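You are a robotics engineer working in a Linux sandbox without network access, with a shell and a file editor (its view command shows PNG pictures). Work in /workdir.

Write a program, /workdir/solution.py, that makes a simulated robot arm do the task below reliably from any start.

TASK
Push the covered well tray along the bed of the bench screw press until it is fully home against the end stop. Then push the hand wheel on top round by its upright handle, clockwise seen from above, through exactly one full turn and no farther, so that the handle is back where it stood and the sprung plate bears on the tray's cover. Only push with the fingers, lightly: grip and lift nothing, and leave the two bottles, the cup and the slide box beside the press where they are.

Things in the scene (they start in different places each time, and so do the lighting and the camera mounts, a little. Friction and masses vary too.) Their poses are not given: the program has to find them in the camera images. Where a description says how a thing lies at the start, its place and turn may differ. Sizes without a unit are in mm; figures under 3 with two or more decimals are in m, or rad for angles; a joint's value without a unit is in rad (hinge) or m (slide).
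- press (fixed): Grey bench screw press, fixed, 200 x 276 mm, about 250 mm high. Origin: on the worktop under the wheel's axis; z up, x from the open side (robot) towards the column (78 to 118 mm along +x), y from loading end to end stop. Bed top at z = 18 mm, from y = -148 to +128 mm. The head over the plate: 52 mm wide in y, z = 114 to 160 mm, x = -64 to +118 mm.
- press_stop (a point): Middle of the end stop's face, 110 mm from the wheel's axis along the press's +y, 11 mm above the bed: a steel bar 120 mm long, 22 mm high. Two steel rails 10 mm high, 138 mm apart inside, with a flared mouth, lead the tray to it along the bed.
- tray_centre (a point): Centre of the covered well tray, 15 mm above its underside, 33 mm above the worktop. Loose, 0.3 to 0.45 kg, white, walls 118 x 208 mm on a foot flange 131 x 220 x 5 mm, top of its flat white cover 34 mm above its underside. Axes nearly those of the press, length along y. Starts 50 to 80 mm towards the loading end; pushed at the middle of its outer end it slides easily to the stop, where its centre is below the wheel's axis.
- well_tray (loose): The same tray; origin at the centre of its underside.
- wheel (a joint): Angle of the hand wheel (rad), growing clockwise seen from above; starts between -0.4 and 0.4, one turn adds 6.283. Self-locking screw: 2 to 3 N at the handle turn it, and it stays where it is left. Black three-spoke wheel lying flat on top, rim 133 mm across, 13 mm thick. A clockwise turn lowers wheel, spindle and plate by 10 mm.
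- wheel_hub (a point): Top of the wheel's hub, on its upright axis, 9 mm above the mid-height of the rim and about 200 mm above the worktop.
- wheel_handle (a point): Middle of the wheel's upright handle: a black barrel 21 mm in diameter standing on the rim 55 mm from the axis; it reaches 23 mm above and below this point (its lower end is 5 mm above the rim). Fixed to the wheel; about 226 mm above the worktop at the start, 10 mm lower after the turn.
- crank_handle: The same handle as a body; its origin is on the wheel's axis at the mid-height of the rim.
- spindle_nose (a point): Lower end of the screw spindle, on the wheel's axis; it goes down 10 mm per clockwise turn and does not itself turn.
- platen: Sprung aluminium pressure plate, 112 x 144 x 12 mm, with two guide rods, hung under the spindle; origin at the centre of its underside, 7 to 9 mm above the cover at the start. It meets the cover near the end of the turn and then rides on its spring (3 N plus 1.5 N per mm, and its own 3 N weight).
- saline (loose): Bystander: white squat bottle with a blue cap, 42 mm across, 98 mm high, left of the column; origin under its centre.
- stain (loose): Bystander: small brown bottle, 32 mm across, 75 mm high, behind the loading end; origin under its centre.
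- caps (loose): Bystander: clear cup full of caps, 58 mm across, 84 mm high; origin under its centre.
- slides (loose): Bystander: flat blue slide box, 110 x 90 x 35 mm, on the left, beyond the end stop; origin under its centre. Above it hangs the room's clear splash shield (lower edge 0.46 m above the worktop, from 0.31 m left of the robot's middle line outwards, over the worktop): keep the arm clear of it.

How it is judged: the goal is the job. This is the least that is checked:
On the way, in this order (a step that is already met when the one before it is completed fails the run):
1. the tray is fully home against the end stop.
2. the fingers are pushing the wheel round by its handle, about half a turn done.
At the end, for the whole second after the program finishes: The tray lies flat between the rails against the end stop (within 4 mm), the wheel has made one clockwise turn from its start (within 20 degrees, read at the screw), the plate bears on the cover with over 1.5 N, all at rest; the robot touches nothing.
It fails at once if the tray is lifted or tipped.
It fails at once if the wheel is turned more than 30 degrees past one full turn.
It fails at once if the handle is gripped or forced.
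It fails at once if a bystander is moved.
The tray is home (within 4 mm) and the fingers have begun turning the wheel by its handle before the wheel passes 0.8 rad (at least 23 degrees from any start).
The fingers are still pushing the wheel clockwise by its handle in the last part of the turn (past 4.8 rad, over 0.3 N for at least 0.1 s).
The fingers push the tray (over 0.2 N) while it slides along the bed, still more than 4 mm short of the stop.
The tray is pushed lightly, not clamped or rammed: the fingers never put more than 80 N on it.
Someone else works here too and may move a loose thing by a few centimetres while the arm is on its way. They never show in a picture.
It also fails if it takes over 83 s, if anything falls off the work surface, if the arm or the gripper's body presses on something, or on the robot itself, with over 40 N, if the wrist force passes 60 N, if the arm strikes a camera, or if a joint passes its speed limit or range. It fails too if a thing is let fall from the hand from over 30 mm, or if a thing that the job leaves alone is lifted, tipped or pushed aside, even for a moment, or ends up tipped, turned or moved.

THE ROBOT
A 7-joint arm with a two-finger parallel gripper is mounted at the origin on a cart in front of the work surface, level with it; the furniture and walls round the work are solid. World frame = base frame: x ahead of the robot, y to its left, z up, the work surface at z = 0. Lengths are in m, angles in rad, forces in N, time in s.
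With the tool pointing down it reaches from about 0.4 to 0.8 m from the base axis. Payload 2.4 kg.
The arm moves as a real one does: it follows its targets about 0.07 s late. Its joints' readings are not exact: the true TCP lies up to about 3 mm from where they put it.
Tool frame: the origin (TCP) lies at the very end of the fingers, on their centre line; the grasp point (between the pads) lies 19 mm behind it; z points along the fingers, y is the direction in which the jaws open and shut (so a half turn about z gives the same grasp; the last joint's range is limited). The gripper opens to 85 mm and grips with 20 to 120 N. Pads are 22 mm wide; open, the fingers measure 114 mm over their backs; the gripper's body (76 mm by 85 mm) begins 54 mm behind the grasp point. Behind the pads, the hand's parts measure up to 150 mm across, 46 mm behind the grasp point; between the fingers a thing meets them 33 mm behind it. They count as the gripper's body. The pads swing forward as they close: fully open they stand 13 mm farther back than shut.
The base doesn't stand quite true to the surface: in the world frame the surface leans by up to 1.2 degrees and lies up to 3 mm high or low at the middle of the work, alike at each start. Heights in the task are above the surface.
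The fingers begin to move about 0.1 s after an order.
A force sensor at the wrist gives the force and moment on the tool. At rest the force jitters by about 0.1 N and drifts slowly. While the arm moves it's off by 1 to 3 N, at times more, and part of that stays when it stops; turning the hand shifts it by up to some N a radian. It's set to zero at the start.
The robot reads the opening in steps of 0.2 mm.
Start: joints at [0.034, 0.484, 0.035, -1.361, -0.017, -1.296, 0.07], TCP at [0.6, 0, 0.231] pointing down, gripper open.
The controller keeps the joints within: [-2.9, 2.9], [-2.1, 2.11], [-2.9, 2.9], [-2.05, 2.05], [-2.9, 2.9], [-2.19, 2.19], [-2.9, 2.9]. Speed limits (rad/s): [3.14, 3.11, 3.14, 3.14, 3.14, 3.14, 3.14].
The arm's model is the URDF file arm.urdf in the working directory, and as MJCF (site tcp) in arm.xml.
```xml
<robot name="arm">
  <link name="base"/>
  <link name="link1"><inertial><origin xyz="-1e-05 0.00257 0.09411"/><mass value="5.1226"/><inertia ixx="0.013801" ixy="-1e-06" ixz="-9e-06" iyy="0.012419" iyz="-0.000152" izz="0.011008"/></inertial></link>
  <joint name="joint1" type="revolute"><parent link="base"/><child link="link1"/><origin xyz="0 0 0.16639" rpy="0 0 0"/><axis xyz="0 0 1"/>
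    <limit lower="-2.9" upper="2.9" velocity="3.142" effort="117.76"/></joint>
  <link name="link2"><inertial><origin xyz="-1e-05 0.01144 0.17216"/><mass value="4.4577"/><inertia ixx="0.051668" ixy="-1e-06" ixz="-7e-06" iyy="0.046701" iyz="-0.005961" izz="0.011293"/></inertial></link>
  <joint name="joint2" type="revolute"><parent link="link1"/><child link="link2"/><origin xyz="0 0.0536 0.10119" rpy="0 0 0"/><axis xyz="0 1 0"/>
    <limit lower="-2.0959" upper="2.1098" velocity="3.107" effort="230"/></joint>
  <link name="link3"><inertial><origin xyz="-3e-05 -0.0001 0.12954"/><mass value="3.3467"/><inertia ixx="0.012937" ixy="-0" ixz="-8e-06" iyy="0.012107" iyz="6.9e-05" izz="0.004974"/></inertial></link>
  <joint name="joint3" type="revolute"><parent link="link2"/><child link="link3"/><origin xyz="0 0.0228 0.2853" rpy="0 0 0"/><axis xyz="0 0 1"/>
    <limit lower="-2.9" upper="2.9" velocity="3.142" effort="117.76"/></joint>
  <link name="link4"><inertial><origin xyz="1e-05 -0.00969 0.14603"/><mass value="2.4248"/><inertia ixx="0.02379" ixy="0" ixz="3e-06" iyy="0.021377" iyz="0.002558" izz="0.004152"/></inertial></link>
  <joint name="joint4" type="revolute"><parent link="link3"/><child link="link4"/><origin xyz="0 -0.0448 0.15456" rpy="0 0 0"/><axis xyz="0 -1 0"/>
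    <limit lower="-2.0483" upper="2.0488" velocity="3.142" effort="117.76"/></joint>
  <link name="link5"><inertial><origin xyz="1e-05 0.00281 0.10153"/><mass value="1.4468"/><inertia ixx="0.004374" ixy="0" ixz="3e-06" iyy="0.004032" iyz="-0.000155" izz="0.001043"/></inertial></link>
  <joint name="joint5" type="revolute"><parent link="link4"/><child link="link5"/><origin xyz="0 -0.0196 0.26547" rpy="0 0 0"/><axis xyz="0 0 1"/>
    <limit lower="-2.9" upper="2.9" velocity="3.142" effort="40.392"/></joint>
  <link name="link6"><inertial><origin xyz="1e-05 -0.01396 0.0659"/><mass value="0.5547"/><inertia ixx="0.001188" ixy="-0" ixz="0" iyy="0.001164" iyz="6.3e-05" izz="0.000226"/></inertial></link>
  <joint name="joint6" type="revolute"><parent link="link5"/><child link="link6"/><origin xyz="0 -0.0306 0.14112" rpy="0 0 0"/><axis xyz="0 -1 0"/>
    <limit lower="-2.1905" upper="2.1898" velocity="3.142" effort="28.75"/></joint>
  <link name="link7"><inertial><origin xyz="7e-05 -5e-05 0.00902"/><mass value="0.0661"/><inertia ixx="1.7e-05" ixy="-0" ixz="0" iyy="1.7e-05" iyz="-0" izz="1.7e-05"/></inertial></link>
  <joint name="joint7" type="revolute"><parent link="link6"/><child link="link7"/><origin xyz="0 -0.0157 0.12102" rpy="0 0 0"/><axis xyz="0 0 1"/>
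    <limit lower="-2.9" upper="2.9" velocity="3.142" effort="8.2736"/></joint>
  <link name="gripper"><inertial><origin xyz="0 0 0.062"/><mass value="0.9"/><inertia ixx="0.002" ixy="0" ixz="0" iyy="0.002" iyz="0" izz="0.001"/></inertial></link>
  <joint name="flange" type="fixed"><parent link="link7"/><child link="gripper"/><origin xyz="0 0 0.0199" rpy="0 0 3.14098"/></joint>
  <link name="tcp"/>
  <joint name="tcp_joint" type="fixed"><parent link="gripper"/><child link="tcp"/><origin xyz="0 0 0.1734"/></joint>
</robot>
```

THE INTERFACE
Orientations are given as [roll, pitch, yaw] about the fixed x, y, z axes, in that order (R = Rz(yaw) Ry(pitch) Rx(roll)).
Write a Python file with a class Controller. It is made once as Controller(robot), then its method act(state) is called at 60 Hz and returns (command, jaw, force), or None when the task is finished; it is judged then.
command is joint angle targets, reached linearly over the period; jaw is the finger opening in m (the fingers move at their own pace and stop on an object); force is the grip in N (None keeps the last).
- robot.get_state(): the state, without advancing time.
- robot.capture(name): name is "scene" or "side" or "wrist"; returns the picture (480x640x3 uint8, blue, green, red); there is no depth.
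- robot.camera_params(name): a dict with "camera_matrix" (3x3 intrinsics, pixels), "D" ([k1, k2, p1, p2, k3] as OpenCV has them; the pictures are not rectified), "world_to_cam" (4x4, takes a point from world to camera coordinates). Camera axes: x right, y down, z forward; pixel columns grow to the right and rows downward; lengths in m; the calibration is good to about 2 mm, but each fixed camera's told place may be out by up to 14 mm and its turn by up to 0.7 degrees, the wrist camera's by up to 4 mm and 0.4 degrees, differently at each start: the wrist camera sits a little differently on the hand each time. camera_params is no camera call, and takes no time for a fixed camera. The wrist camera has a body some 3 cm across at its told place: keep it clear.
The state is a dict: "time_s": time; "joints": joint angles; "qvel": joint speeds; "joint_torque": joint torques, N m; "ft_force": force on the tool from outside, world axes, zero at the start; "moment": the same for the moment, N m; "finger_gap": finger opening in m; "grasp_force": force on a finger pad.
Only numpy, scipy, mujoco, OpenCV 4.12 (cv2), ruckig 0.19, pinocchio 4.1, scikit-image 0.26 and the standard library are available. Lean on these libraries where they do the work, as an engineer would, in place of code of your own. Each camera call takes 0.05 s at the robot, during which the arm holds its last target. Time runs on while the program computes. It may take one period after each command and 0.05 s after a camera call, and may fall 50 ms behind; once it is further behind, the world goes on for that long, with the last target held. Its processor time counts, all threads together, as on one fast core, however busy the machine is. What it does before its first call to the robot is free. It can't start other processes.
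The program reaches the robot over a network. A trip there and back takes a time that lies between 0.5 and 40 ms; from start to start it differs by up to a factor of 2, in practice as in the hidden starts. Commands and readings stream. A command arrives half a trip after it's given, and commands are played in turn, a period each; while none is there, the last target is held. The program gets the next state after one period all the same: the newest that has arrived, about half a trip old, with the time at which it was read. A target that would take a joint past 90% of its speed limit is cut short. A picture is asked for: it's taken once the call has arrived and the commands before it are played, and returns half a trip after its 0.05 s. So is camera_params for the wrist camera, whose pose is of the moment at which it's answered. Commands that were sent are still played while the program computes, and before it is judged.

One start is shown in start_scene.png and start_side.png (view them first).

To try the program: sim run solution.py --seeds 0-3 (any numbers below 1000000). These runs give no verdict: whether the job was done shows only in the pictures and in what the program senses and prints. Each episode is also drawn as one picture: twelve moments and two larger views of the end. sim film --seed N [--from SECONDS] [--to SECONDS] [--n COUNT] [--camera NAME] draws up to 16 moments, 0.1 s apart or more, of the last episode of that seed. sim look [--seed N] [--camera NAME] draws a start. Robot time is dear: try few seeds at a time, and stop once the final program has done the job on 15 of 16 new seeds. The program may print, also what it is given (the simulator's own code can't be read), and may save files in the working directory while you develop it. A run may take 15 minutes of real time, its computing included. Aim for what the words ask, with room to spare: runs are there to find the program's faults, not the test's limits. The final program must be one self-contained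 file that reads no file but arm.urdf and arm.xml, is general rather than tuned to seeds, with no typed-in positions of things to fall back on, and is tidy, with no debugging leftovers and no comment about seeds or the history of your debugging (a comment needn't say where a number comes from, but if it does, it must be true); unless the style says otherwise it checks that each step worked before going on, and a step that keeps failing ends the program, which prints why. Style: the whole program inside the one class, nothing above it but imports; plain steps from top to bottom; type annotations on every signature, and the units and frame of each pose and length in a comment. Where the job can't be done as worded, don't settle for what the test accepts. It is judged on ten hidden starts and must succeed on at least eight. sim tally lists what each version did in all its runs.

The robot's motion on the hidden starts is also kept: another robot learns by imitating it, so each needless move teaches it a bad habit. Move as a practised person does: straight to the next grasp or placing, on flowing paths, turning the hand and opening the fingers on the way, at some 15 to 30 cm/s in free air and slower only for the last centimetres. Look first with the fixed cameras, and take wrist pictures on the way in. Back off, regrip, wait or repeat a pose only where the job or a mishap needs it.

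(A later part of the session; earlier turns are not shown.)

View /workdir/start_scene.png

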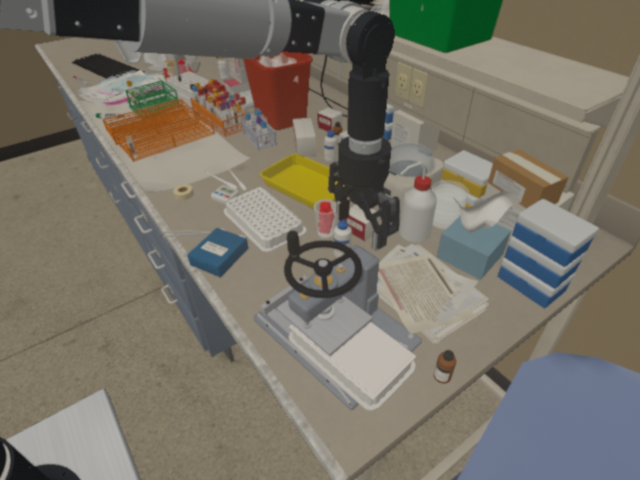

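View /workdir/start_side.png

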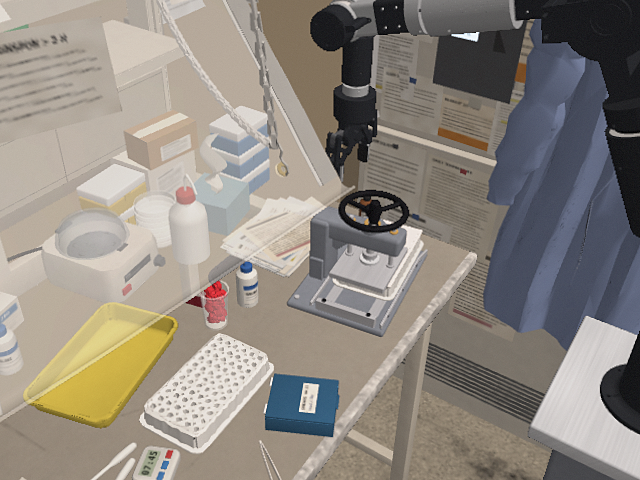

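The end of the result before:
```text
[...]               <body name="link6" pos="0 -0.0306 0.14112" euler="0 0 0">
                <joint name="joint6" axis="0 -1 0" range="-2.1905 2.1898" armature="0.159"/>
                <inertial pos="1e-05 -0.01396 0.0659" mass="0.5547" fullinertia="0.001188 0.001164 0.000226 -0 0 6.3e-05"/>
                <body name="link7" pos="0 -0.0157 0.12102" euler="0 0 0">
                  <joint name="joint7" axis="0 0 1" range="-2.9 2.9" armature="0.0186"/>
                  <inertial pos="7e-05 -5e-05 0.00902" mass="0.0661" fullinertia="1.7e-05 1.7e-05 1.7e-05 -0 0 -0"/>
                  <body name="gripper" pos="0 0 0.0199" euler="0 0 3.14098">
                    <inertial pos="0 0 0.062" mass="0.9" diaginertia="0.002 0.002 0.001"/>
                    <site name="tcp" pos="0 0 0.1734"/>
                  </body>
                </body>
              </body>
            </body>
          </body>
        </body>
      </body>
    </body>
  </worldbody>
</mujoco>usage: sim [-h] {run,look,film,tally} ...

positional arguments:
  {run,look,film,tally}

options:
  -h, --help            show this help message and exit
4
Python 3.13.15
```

```bash
cd /workdir; for c in run look film tally; do sim $c --help; done; ls pics; sim tally; python -c "import matplotlib; print(matplotlib.__version__)"; pip list 2>/dev/null
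```

```text
usage: sim run [-h] [--seeds SEEDS] [--film] program

positional arguments:
  program

options:
  -h, --help     show this help message and exit
  --seeds SEEDS
  --film
usage: sim look [-h] [--seed SEED] [--camera CAMERA]

options:
  -h, --help       show this help message and exit
  --seed SEED
  --camera CAMERA
usage: sim film [-h] [--seed SEED] [--from START] [--to STOP] [--n N]
                [--camera CAMERA]

options:
  -h, --help       show this help message and exit
  --seed SEED
  --from START
  --to STOP
  --n N
  --camera CAMERA
usage: sim tally [-h] [program]

positional arguments:
  program

options:
  -h, --help  show this help message and exit
no runs yet
Traceback (most recent call last):
  File "<string>", line 1, in <module>
    import matplotlib; print(matplotlib.__version__)
    ^^^^^^^^^^^^^^^^^
ModuleNotFoundError: No module named 'matplotlib'
```

```bash
cd /workdir; mkdir -p data; cat > grab.py <<'E'
import numpy as np, cv2, pickle, time, os
class Controller:
    def __init__(self, robot):
        d={}
        d['s0']=robot.get_state()
        for n in ('scene','side','wrist'):
            d[n]=(robot.capture(n), robot.camera_params(n))
            print(n, robot.get_state()['time_s'])
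        k=len(os.listdir('data'))
        pickle.dump(d,open(f'data/g{k}.pkl','wb'))
        np.set_printoptions(precision=4,suppress=True)
        print(d['s0'])
        for n in ('scene','side','wrist'):
            print(n,d[n][1], np.linalg.inv(d[n][1]['world_to_cam']))
    def act(self,state):
        return None
E
sim run grab.py --seeds 0; sim look --seed 1 --camera wrist; ls pics data
```

```text
seed 0: ran (1.52 s)
  peaks (forces smoothed over 0.04 s; joint_speed as a share of its limit): {'wrist_N': 0.01, 'joint_speed': 0.0}
  printed:
    scene 0.0583
    side 0.125
    wrist 0.2083
    {'time_s': 0.0, 'joints': array([ 0.0337,  0.4845,  0.0354, -1.3619, -0.017 , -1.2966,  0.0702]), 'qvel': array([-0.0019, -0.0008, -0.0015,  0.    ,  0.0009,  0.003 ,  0.0003]), 'joint_torque': array([ -0.026 , -38.7343,  -1.4676,  14.3134,  -0.6249,   0.0294,
             0.0167]), 'ft_force': array([0., 0., 0.]), 'moment': array([-0.0017, -0.0011, -0.0026]), 'grasp_force': 0.0, 'finger_gap': 0.08543200000000001}
    scene {'camera_matrix': array([[436.9612,   0.    , 323.6885],
           [  0.    , 436.9612, 237.8645],
           [  0.    ,   0.    ,   1.    ]]), 'D': array([-0.0115,  0.    ,  0.    ,  0.    ,  0.    ]), 'world_to_cam': array([[ 0.7885, -0.6139, -0.0372, -0.4095],
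           [-0.4378, -0.5178, -0.735 ,  0.4146],
           [ 0.432 ,  0.5958, -0.677 ,  0.634 ],
           [ 0.    ,  0.    ,  0.    ,  1.    ]])} [[ 0.7885 -0.4378  0.432   0.2305]
     [-0.6139 -0.5178  0.5958 -0.4145]
     [-0.0372 -0.735  -0.677   0.7187]
     [ 0.      0.      0.      1.    ]]
    side {'camera_matrix': array([[699.5809,   0.    , 316.7366],
           [  0.    , 699.5809, 230.1333],
           [  0.    ,   0.    ,   1.    ]]), 'D': array([0.0961, 0.    , 0.    , 0.    , 0.    ]), 'world_to_cam': array([[-0.8513, -0.5246, -0.0005,  0.5553],
           [-0.3131,  0.5088, -0.8019,  0.2516],
           [ 0.421 , -0.6825, -0.5974,  1.2217],
           [ 0.    ,  0.    ,  0.    ,  1.    ]])} [[-0.8513 -0.3131  0.421   0.0372]
     [-0.5246  0.5088 -0.6825  0.9972]
     [-0.0005 -0.8019 -0.5974  0.9319]
     [ 0.      0.      0.      1.    ]]
    wrist {'camera_matrix': array([[469.379 ,   0.    , 322.5176],
           [  0.    , 469.379 , 242.1608],
           [  0.    ,   0.    ,   1.    ]]), 'D': array([0.0193, 0.    , 0.    , 0.    , 0.    ]), 'world_to_cam': array([[-0.0016, -1.    , -0.0008, -0.0118],
           [-0.9656,  0.0013,  0.2602,  0.5438],
           [-0.2602,  0.0012, -0.9656,  0.5329],
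           [ 0.    ,  0.    ,  0.    ,  1.    ]])} [[-0.0016 -0.9656 -0.2602  0.6637]
     [-1.      0.0013  0.0012 -0.0131]
     [-0.0008  0.2602 -0.9656  0.3731]
     [ 0.      0.      0.      1.    ]]
1 run
picture: /workdir/pics/look_1.png
data:
g0.pkl

pics:
look_1.png
```

```bash
cd /workdir; sim run grab.py --seeds 1-5 | grep -E "seed|\[\[-?0?.* \[\[|\]\]\)\}" ; python - <<'E'
import pickle,cv2,numpy as np
ds=[pickle.load(open(f'data/g{k}.pkl','rb')) for k in range(6)]
for a,b in ((0,3),(3,6)):
    cv2.imwrite(f'pics/m{a}.png',np.vstack([np.hstack([d[n][0] for n in ('scene','side','wrist')]) for d in ds[a:b]]))
E
```

View /workdir/pics/m0.png

View /workdir/pics/m3.png

```text
seed 1: ran (1.53 s)
           [ 0.    ,  0.    ,  0.    ,  1.    ]])} [[ 0.7915 -0.4155  0.4483  0.2501]
           [ 0.    ,  0.    ,  0.    ,  1.    ]])} [[-0.8622 -0.3122  0.3989  0.0553]
           [ 0.    ,  0.    ,  0.    ,  1.    ]])} [[-0.0016 -0.9656 -0.2602  0.6637]
seed 2: ran (1.56 s)
           [ 0.    ,  0.    ,  0.    ,  1.    ]])} [[ 0.7965 -0.4149  0.4398  0.2233]
           [ 0.    ,  0.    ,  0.    ,  1.    ]])} [[-0.8468 -0.3092  0.4328  0.0625]
           [ 0.    ,  0.    ,  0.    ,  1.    ]])} [[-0.0016 -0.9656 -0.2602  0.6637]
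seed 3: ran (1.53 s)
           [ 0.    ,  0.    ,  0.    ,  1.    ]])} [[ 0.8218 -0.3738  0.43    0.2355]
           [ 0.    ,  0.    ,  0.    ,  1.    ]])} [[-0.8255 -0.3623  0.4328  0.0368]
           [ 0.    ,  0.    ,  0.    ,  1.    ]])} [[-0.0016 -0.9656 -0.2602  0.6637]
seed 4: ran (1.56 s)
           [ 0.    ,  0.    ,  0.    ,  1.    ]])} [[ 0.7908 -0.4341  0.4315  0.2408]
           [ 0.    ,  0.    ,  0.    ,  1.    ]])} [[-0.8342 -0.3503  0.426   0.0449]
           [ 0.    ,  0.    ,  0.    ,  1.    ]])} [[-0.0016 -0.9656 -0.2602  0.6637]
seed 5: ran (1.52 s)
           [ 0.    ,  0.    ,  0.    ,  1.    ]])} [[ 0.7773 -0.4257  0.4633  0.2394]
           [ 0.    ,  0.    ,  0.    ,  1.    ]])} [[-0.855  -0.3115  0.4146  0.0627]
           [ 0.    ,  0.    ,  0.    ,  1.    ]])} [[-0.0016 -0.9656 -0.2602  0.6637]
```

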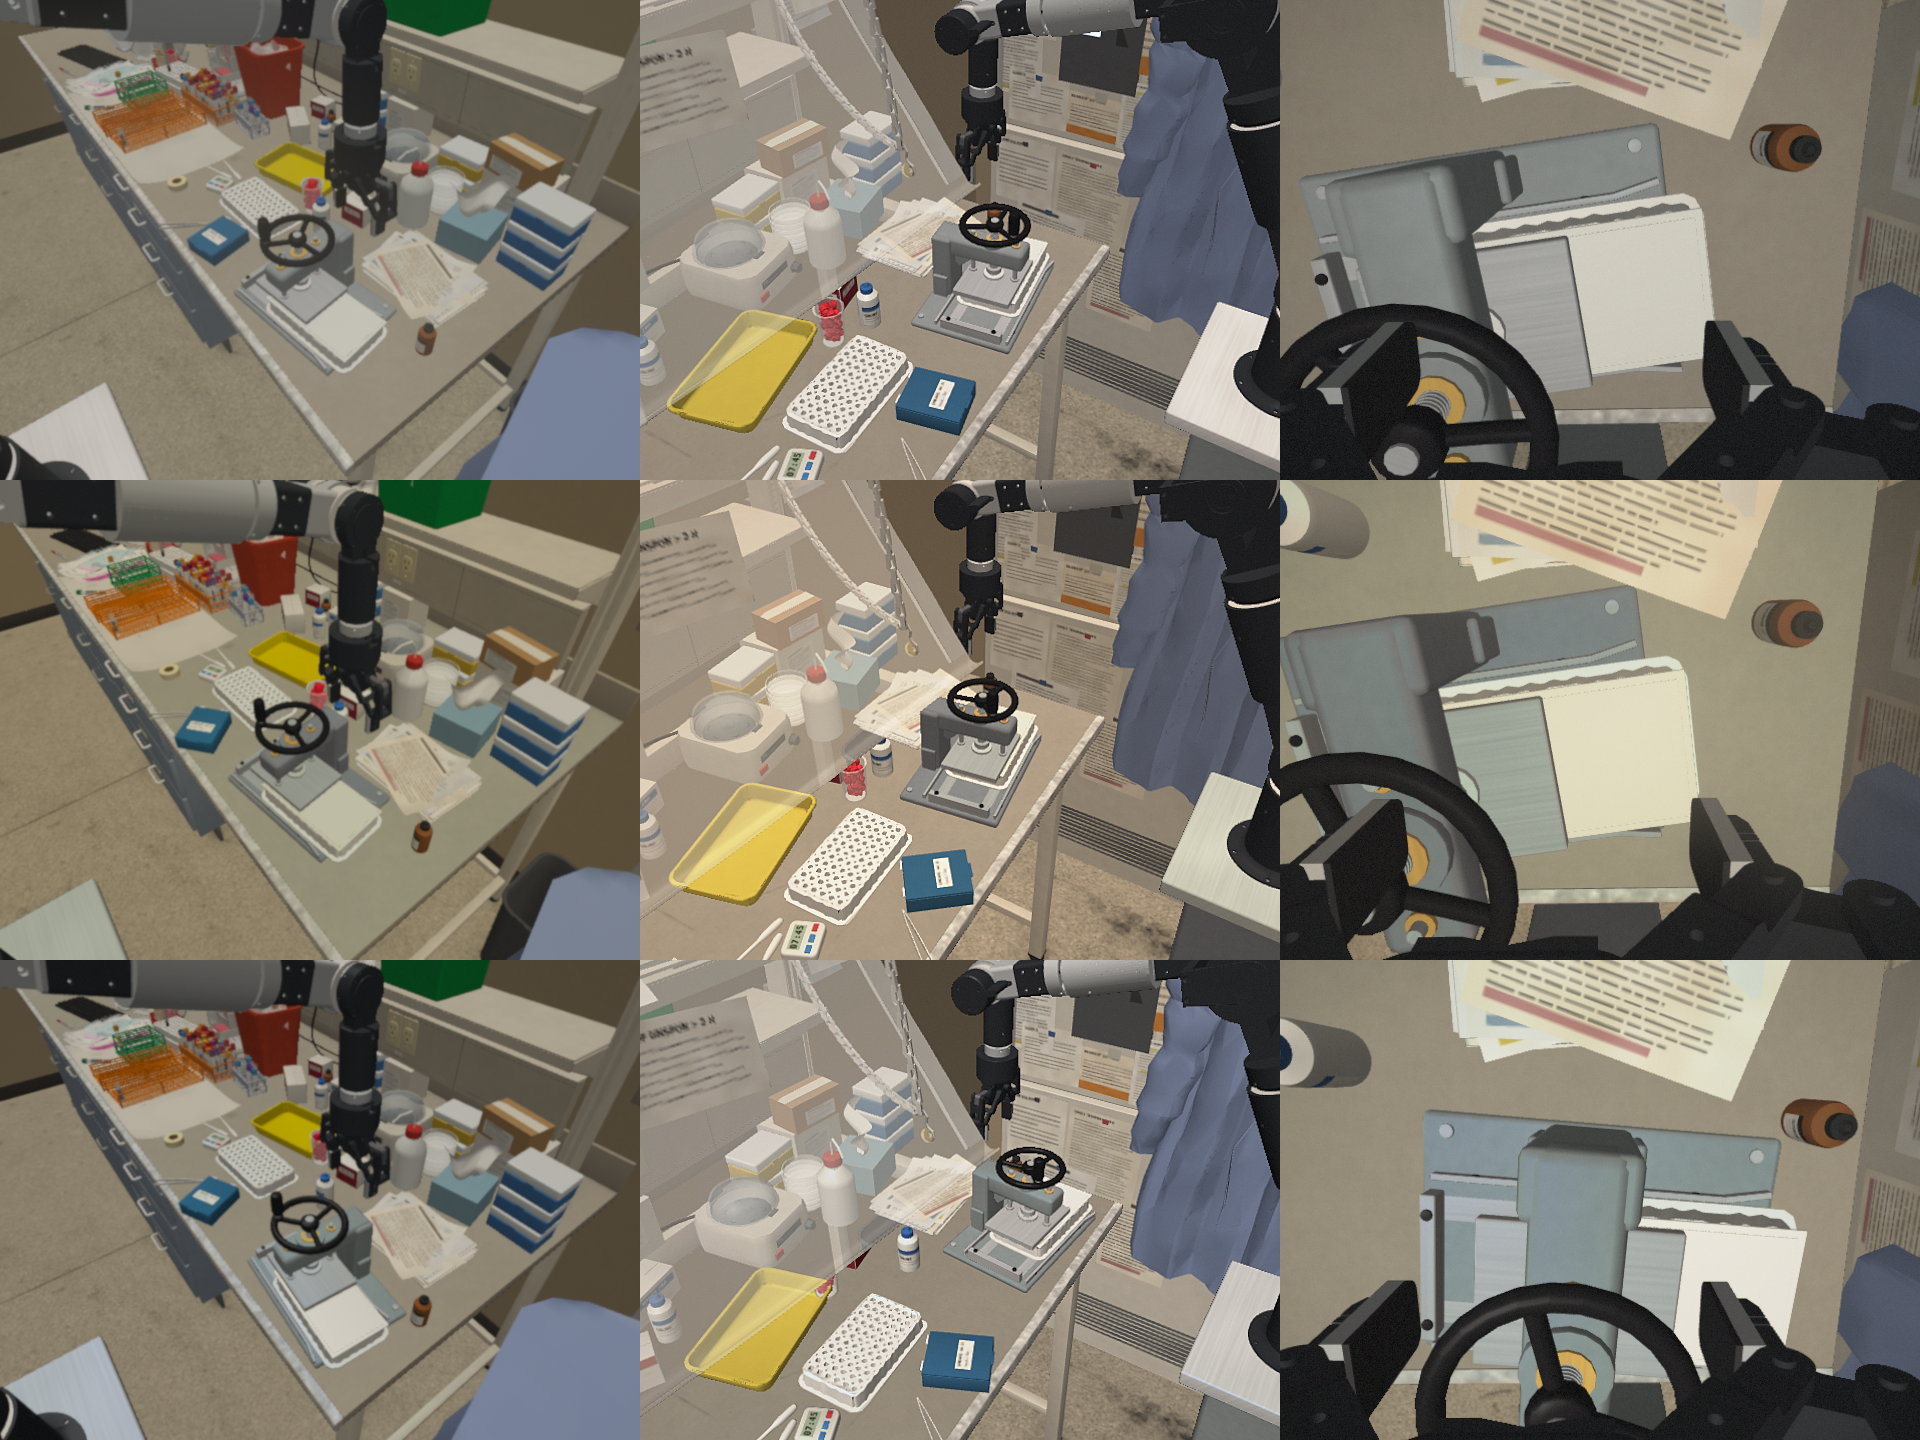

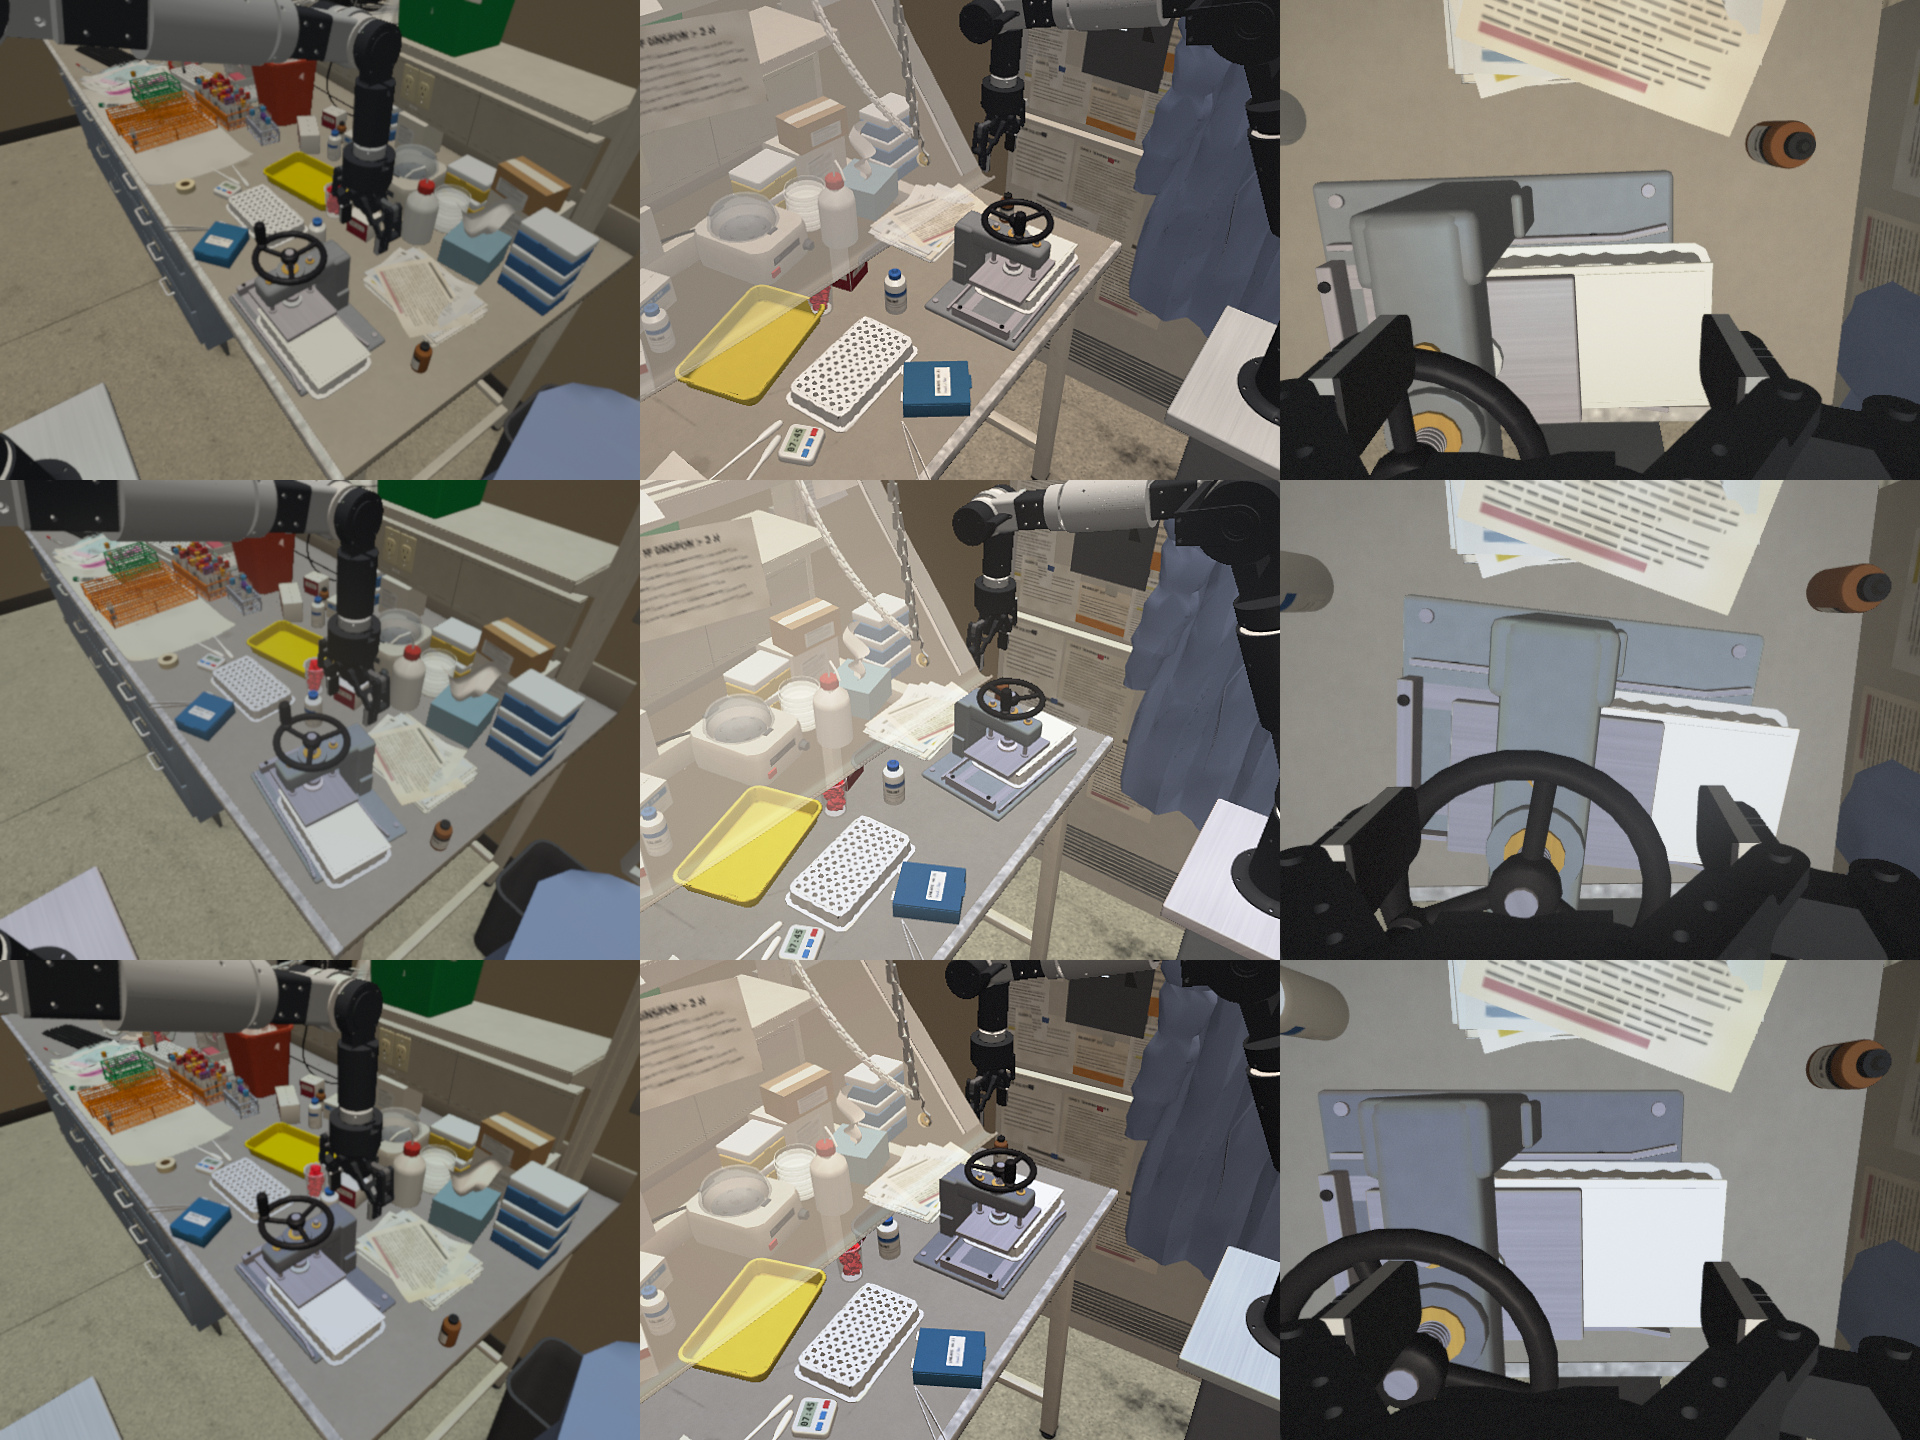

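```bash
cd /workdir; python - <<'E'
import pickle,cv2,numpy as np
ds=[pickle.load(open(f'data/g{k}.pkl','rb')) for k in range(6)]
rows=[]
for k in (0,2,4):
    d=ds[k]
    a=cv2.resize(d['scene'][0][190:420,210:440],None,fx=3,fy=3,interpolation=cv2.INTER_CUBIC)
    b=cv2.resize(d['side'][0][160:390,250:480],None,fx=3,fy=3,interpolation=cv2.INTER_CUBIC)
    rows.append(np.vstack([a,b]))
cv2.imwrite('pics/z.png',np.hstack(rows))
cv2.imwrite('pics/w.png',np.hstack([cv2.resize(ds[k]['wrist'][0],None,fx=1.6,fy=1.6,interpolation=cv2.INTER_CUBIC) for k in (4,1)]))
E
```

View /workdir/pics/z.png

View /workdir/pics/w.png

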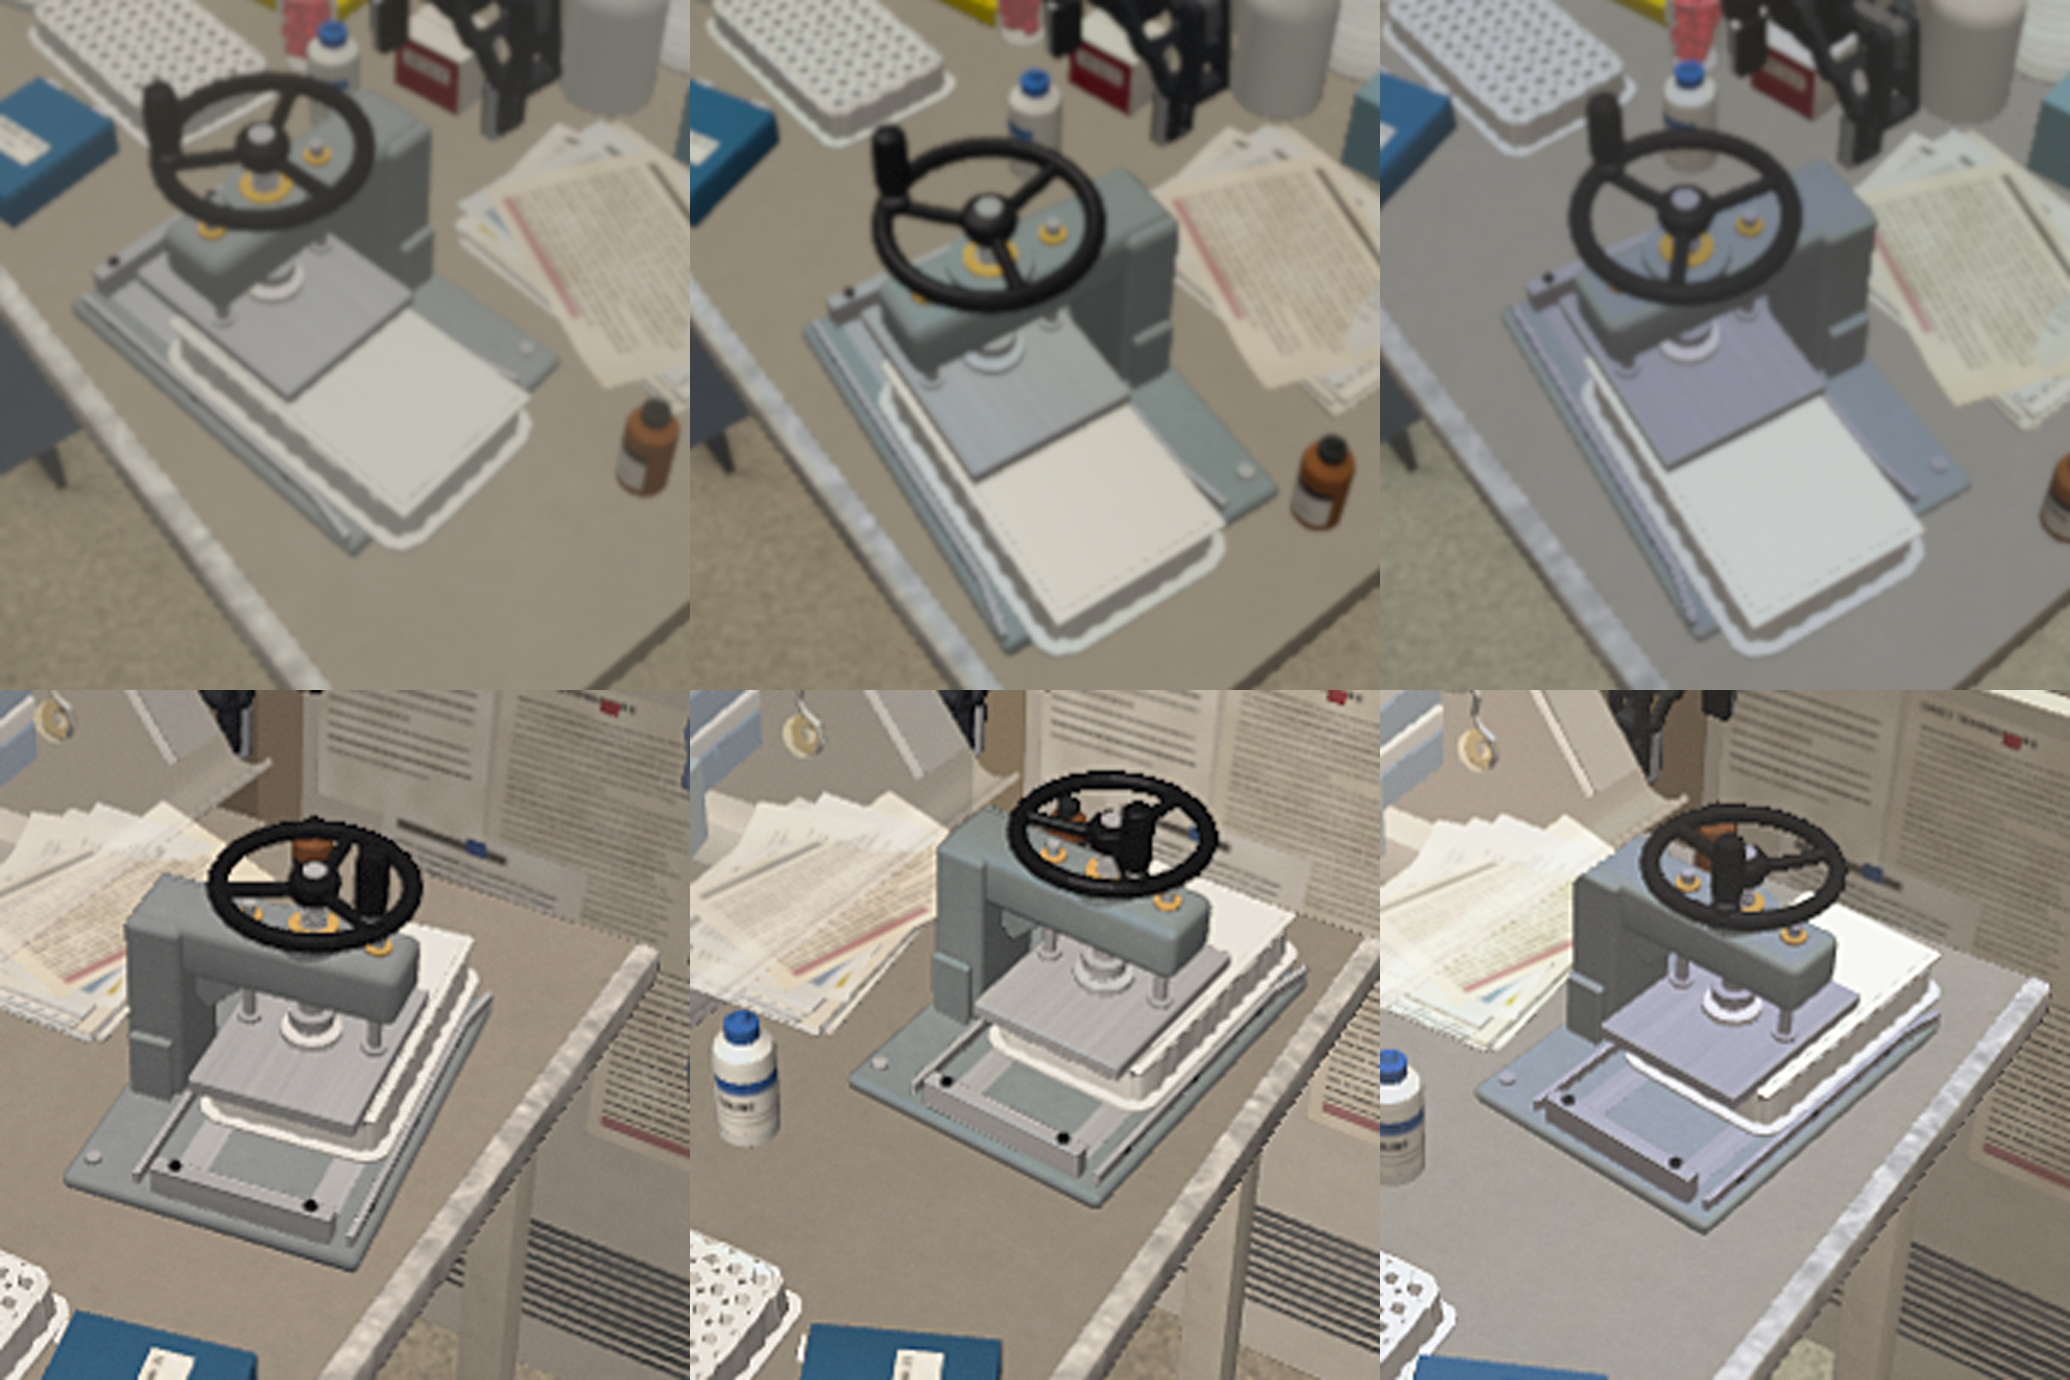

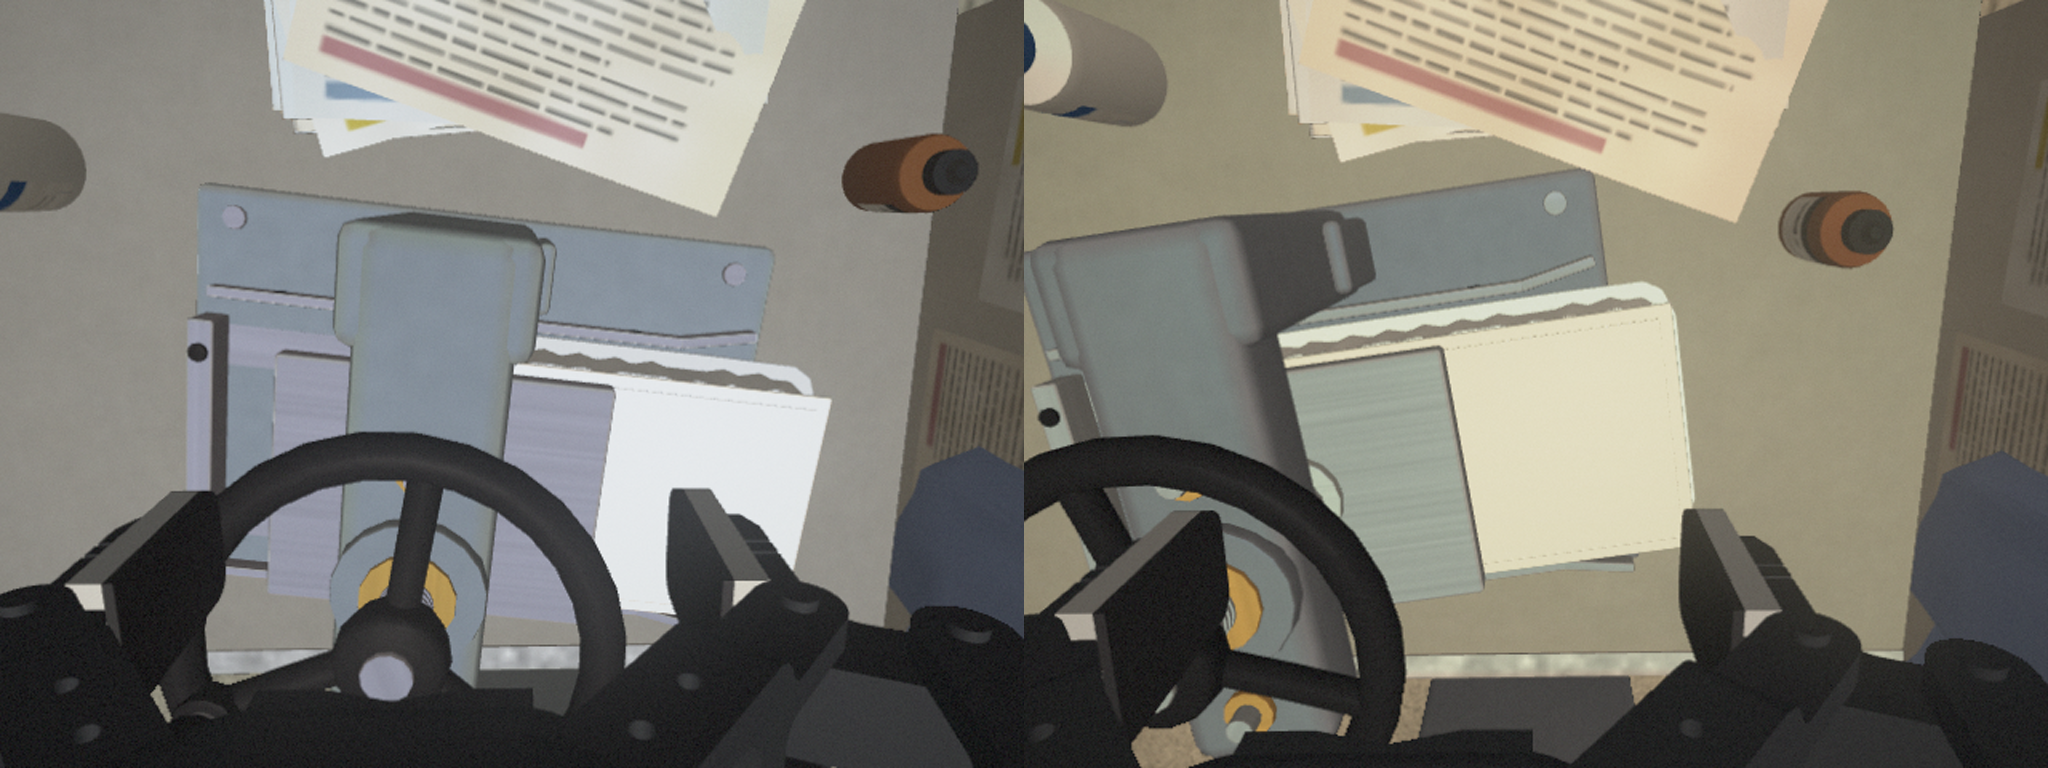

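```bash
cd /workdir; cat > dev.py <<'E'
import pickle,cv2,numpy as np,glob,time
from scipy.spatial.transform import Rotation as Rot
np.set_printoptions(precision=4,suppress=True,linewidth=160)
def load(k): return pickle.load(open(f'data/g{k}.pkl','rb'))
def proj(P,c):
    T=c['world_to_cam']; X=P@T[:3,:3].T+T[:3,3]
    x=X[...,:2]/X[...,2:]; x=x*(1+c['D'][0]*(x**2).sum(-1,keepdims=True))
    K=c['camera_matrix']; return x*K[0,0]+K[:2,2]
def ortho(img,c,z,o,s,size):
    T=c['world_to_cam']; M=np.column_stack([T[:3,0]*s,T[:3,1]*s,T[:3]@[o[0],o[1],z,1]])
    m1,m2=cv2.initUndistortRectifyMap(c['camera_matrix'],c['D'],np.linalg.inv(M),np.eye(3),size,cv2.CV_32FC1)
    return cv2.remap(img,m1,m2,cv2.INTER_LINEAR,borderMode=cv2.BORDER_REPLICATE)
def back(uv,c,z):
    x=cv2.undistortPoints(np.array(uv,float).reshape(-1,1,2),c['camera_matrix'],c['D']).reshape(-1,2)
    T=np.linalg.inv(c['world_to_cam']); d=np.c_[x,np.ones(len(x))]@T[:3,:3].T
    return T[:3,3]+d*((z-T[2,3])/d[:,2:])
E
python - <<'E'
from dev import *
s=.002;o=(.3,-.4)
yy,xx=np.mgrid[-42:43,-42:43]*s; r=np.hypot(xx,yy)
tpl=-(abs(r-.060)<.008).astype(np.float32)
for k in range(6):
    d=load(k)
    for n in ('scene','side'):
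        g=np.log(cv2.cvtColor(d[n][0],cv2.COLOR_BGR2GRAY).astype(np.float32)+10)
        O=ortho(g,d[n][1],.191,o,s,(300,400))
        m=cv2.matchTemplate(O,tpl,cv2.TM_CCOEFF_NORMED)
        _,v,_,l=cv2.minMaxLoc(m); cv2.circle(m,l,12,0,-1)
        print(k,n,np.array(o)+(np.array(l)+42)*s,round(v,2),round(m.max(),2))
ims=[]
for k in (2,4,5):
    d=load(k); im=d['wrist'][0]
    im=(255*(im/255.)**.6).astype(np.uint8)
    ims.append(cv2.resize(np.hstack([im[290:450,0:170],im[290:450,400:570]]),None,fx=4,fy=4,interpolation=cv2.INTER_CUBIC))
cv2.imwrite('pics/z.png',np.vstack(ims))
E
```

View /workdir/pics/z.png

```text
0 scene [0.53  0.078] 0.64 0.26
0 side [0.51 0.1 ] 0.54 0.23
1 scene [0.544 0.084] 0.65 0.25
1 side [0.532 0.086] 0.59 0.25
2 scene [0.508 0.014] 0.64 0.29
2 side [0.526 0.03 ] 0.6 0.29
3 scene [0.5   0.074] 0.59 0.31
3 side [0.51  0.064] 0.57 0.26
4 scene [0.53  0.026] 0.65 0.26
4 side [0.53  0.034] 0.56 0.25
5 scene [0.534 0.072] 0.61 0.26
5 side [0.534 0.08 ] 0.53 0.26
```

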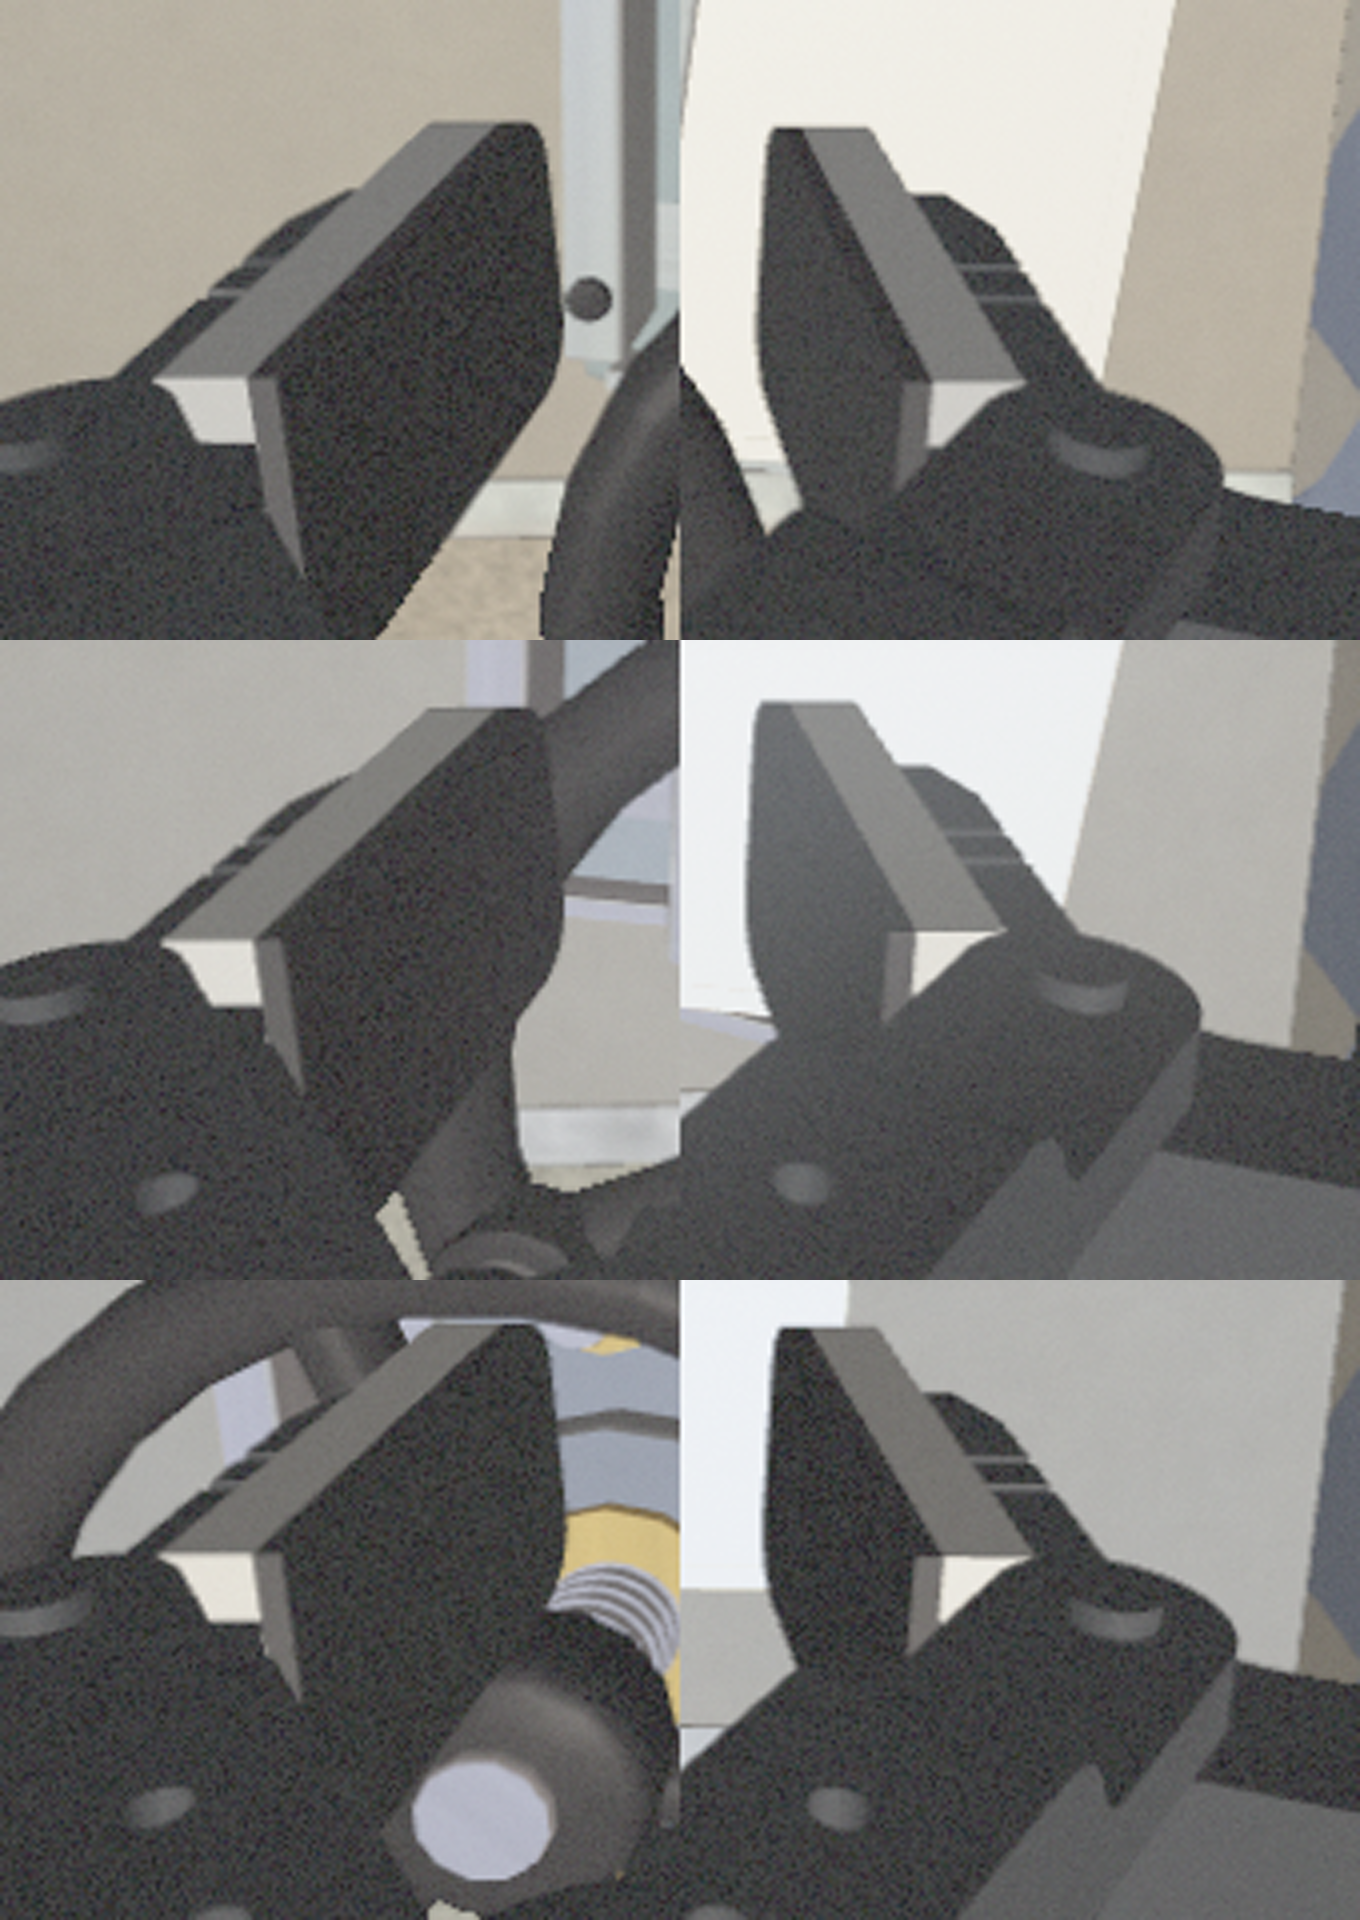

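```bash
cd /workdir; cat >> dev.py <<'E'
import mujoco
_m=mujoco.MjModel.from_xml_path('arm.xml');_d=mujoco.MjData(_m)
def fk(q):
    _d.qpos[:]=q;mujoco.mj_kinematics(_m,_d);T=np.eye(4);T[:3,:3]=_d.site_xmat[0].reshape(3,3);T[:3,3]=_d.site_xpos[0];return T
E
python - <<'E'
from dev import *
pts={2:[(430,122),(497,123),(153,379),(248,377),(803,128),(870,128),(932,382),(1025,382)],
4:[(428,709),(495,709),(160,941),(254,939),(790,702),(856,702),(914,932),(1006,931)],
5:[(437,1324),(503,1324),(158,1553),(252,1552),(811,1328),(878,1328),(944,1556),(1036,1556)]}
for i,(k,p) in enumerate(pts.items()):
    d=load(k); p=np.array(p,float); p[:,1]-=640*i; p=(p+.5)/4-.5; p[:,1]+=290; p[4:,0]+=230
    T=fk(d['s0']['joints']); c=d['wrist'][1]
    C=np.linalg.inv(c['world_to_cam']@T); print(T,'\n',C, c['camera_matrix'].ravel(),c['D'],d['s0']['finger_gap'])
    x=cv2.undistortPoints(p.reshape(-1,1,2),c['camera_matrix'],c['D']).reshape(-1,2); r=np.c_[x,np.ones(8)]@C[:3,:3].T
    X=np.sign(C[0,3])*.011
    print(1000*(C[:3,3]+r*((X-C[0,3])/r[:,:1])))
    y=np.array([.050,.04395,.050,.04395,-.04395,-.05,-.04395,-.05])*np.sign(r[0,1]); z=np.array([-13,-13,-50.5,-50.5,-13,-13,-50.5,-50.5])/1000
    ok,rv,tv=cv2.solvePnP(np.c_[np.full(8,X),y,z],p,c['camera_matrix'],c['D'],flags=cv2.SOLVEPNP_IPPE)
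    R=cv2.Rodrigues(rv)[0]; print('pnp',-R.T@tv.ravel(), np.degrees(Rot.from_matrix(R.T@C[:3,:3].T).as_rotvec()))
E
```

```text
[[ 1.      0.0002 -0.001   0.5996]
 [ 0.0002 -1.      0.      0.0001]
 [-0.001  -0.     -1.      0.2309]
 [ 0.      0.      0.      1.    ]] 
 [[-0.0018 -0.9658 -0.2593  0.0639]
 [ 1.     -0.0015 -0.0012  0.0132]
 [ 0.0008 -0.2593  0.9658 -0.1422]
 [ 0.      0.      0.      1.    ]] [469.379    0.     322.5176   0.     469.379  242.1608   0.       0.       1.    ] [0.0193 0.     0.     0.     0.    ] 0.08543200000000001
[[ 11.     -44.7647 -25.4617]
 [ 11.     -40.2143 -25.6656]
 [ 11.     -44.9527 -56.5708]
 [ 11.     -40.2289 -56.453 ]
 [ 11.      41.7699 -26.8339]
 [ 11.      46.217  -26.8308]
 [ 11.      41.5538 -57.3028]
 [ 11.      46.264  -57.2807]]
pnp [ 0.0627  0.0116 -0.1452] [-0.5492  3.2031 -0.6197]
[[ 1.      0.0002 -0.001   0.5996]
 [ 0.0002 -1.      0.0001  0.0001]
 [-0.001  -0.0001 -1.      0.2309]
 [ 0.      0.      0.      1.    ]] 
 [[-0.0018 -0.9658 -0.2592  0.0639]
 [ 1.     -0.0015 -0.0012  0.0132]
 [ 0.0007 -0.2592  0.9658 -0.1422]
 [ 0.      0.      0.      1.    ]] [469.379    0.     322.5176   0.     469.379  242.1608   0.       0.       1.    ] [0.0193 0.     0.     0.     0.    ] 0.08543200000000001
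[[ 11.     -48.9743 -16.3293]
 [ 11.     -44.1774 -16.3744]
 [ 11.     -49.1687 -48.7493]
 [ 11.     -44.1368 -48.6027]
 [ 11.      43.312  -15.5065]
 [ 11.      48.0761 -15.5081]
 [ 11.      43.133  -48.2745]
 [ 11.      48.2546 -48.1468]]
pnp [ 0.0588  0.0121 -0.1475] [-0.7974  3.1625 -0.1654]
[[ 1.      0.0002 -0.0011  0.5996]
 [ 0.0002 -1.      0.0001  0.0001]
 [-0.0011 -0.0001 -1.      0.2309]
 [ 0.      0.      0.      1.    ]] 
 [[-0.0018 -0.9658 -0.2591  0.064 ]
 [ 1.     -0.0015 -0.0012  0.0132]
 [ 0.0007 -0.2591  0.9658 -0.1422]
 [ 0.      0.      0.      1.    ]] [469.379    0.     322.5176   0.     469.379  242.1608   0.       0.       1.    ] [0.0193 0.     0.     0.     0.    ] 0.08543200000000001
[[ 11.     -50.458  -11.5034]
 [ 11.     -45.5684 -11.548 ]
 [ 11.     -51.1272 -45.5848]
 [ 11.     -45.8887 -45.5409]
 [ 11.      45.4597 -12.7662]
 [ 11.      50.3892 -12.7683]
 [ 11.      45.3462 -46.4374]
 [ 11.      50.5174 -46.418 ]]
pnp [ 0.057   0.0117 -0.1459] [-0.3749  3.0728 -0.4521]
```

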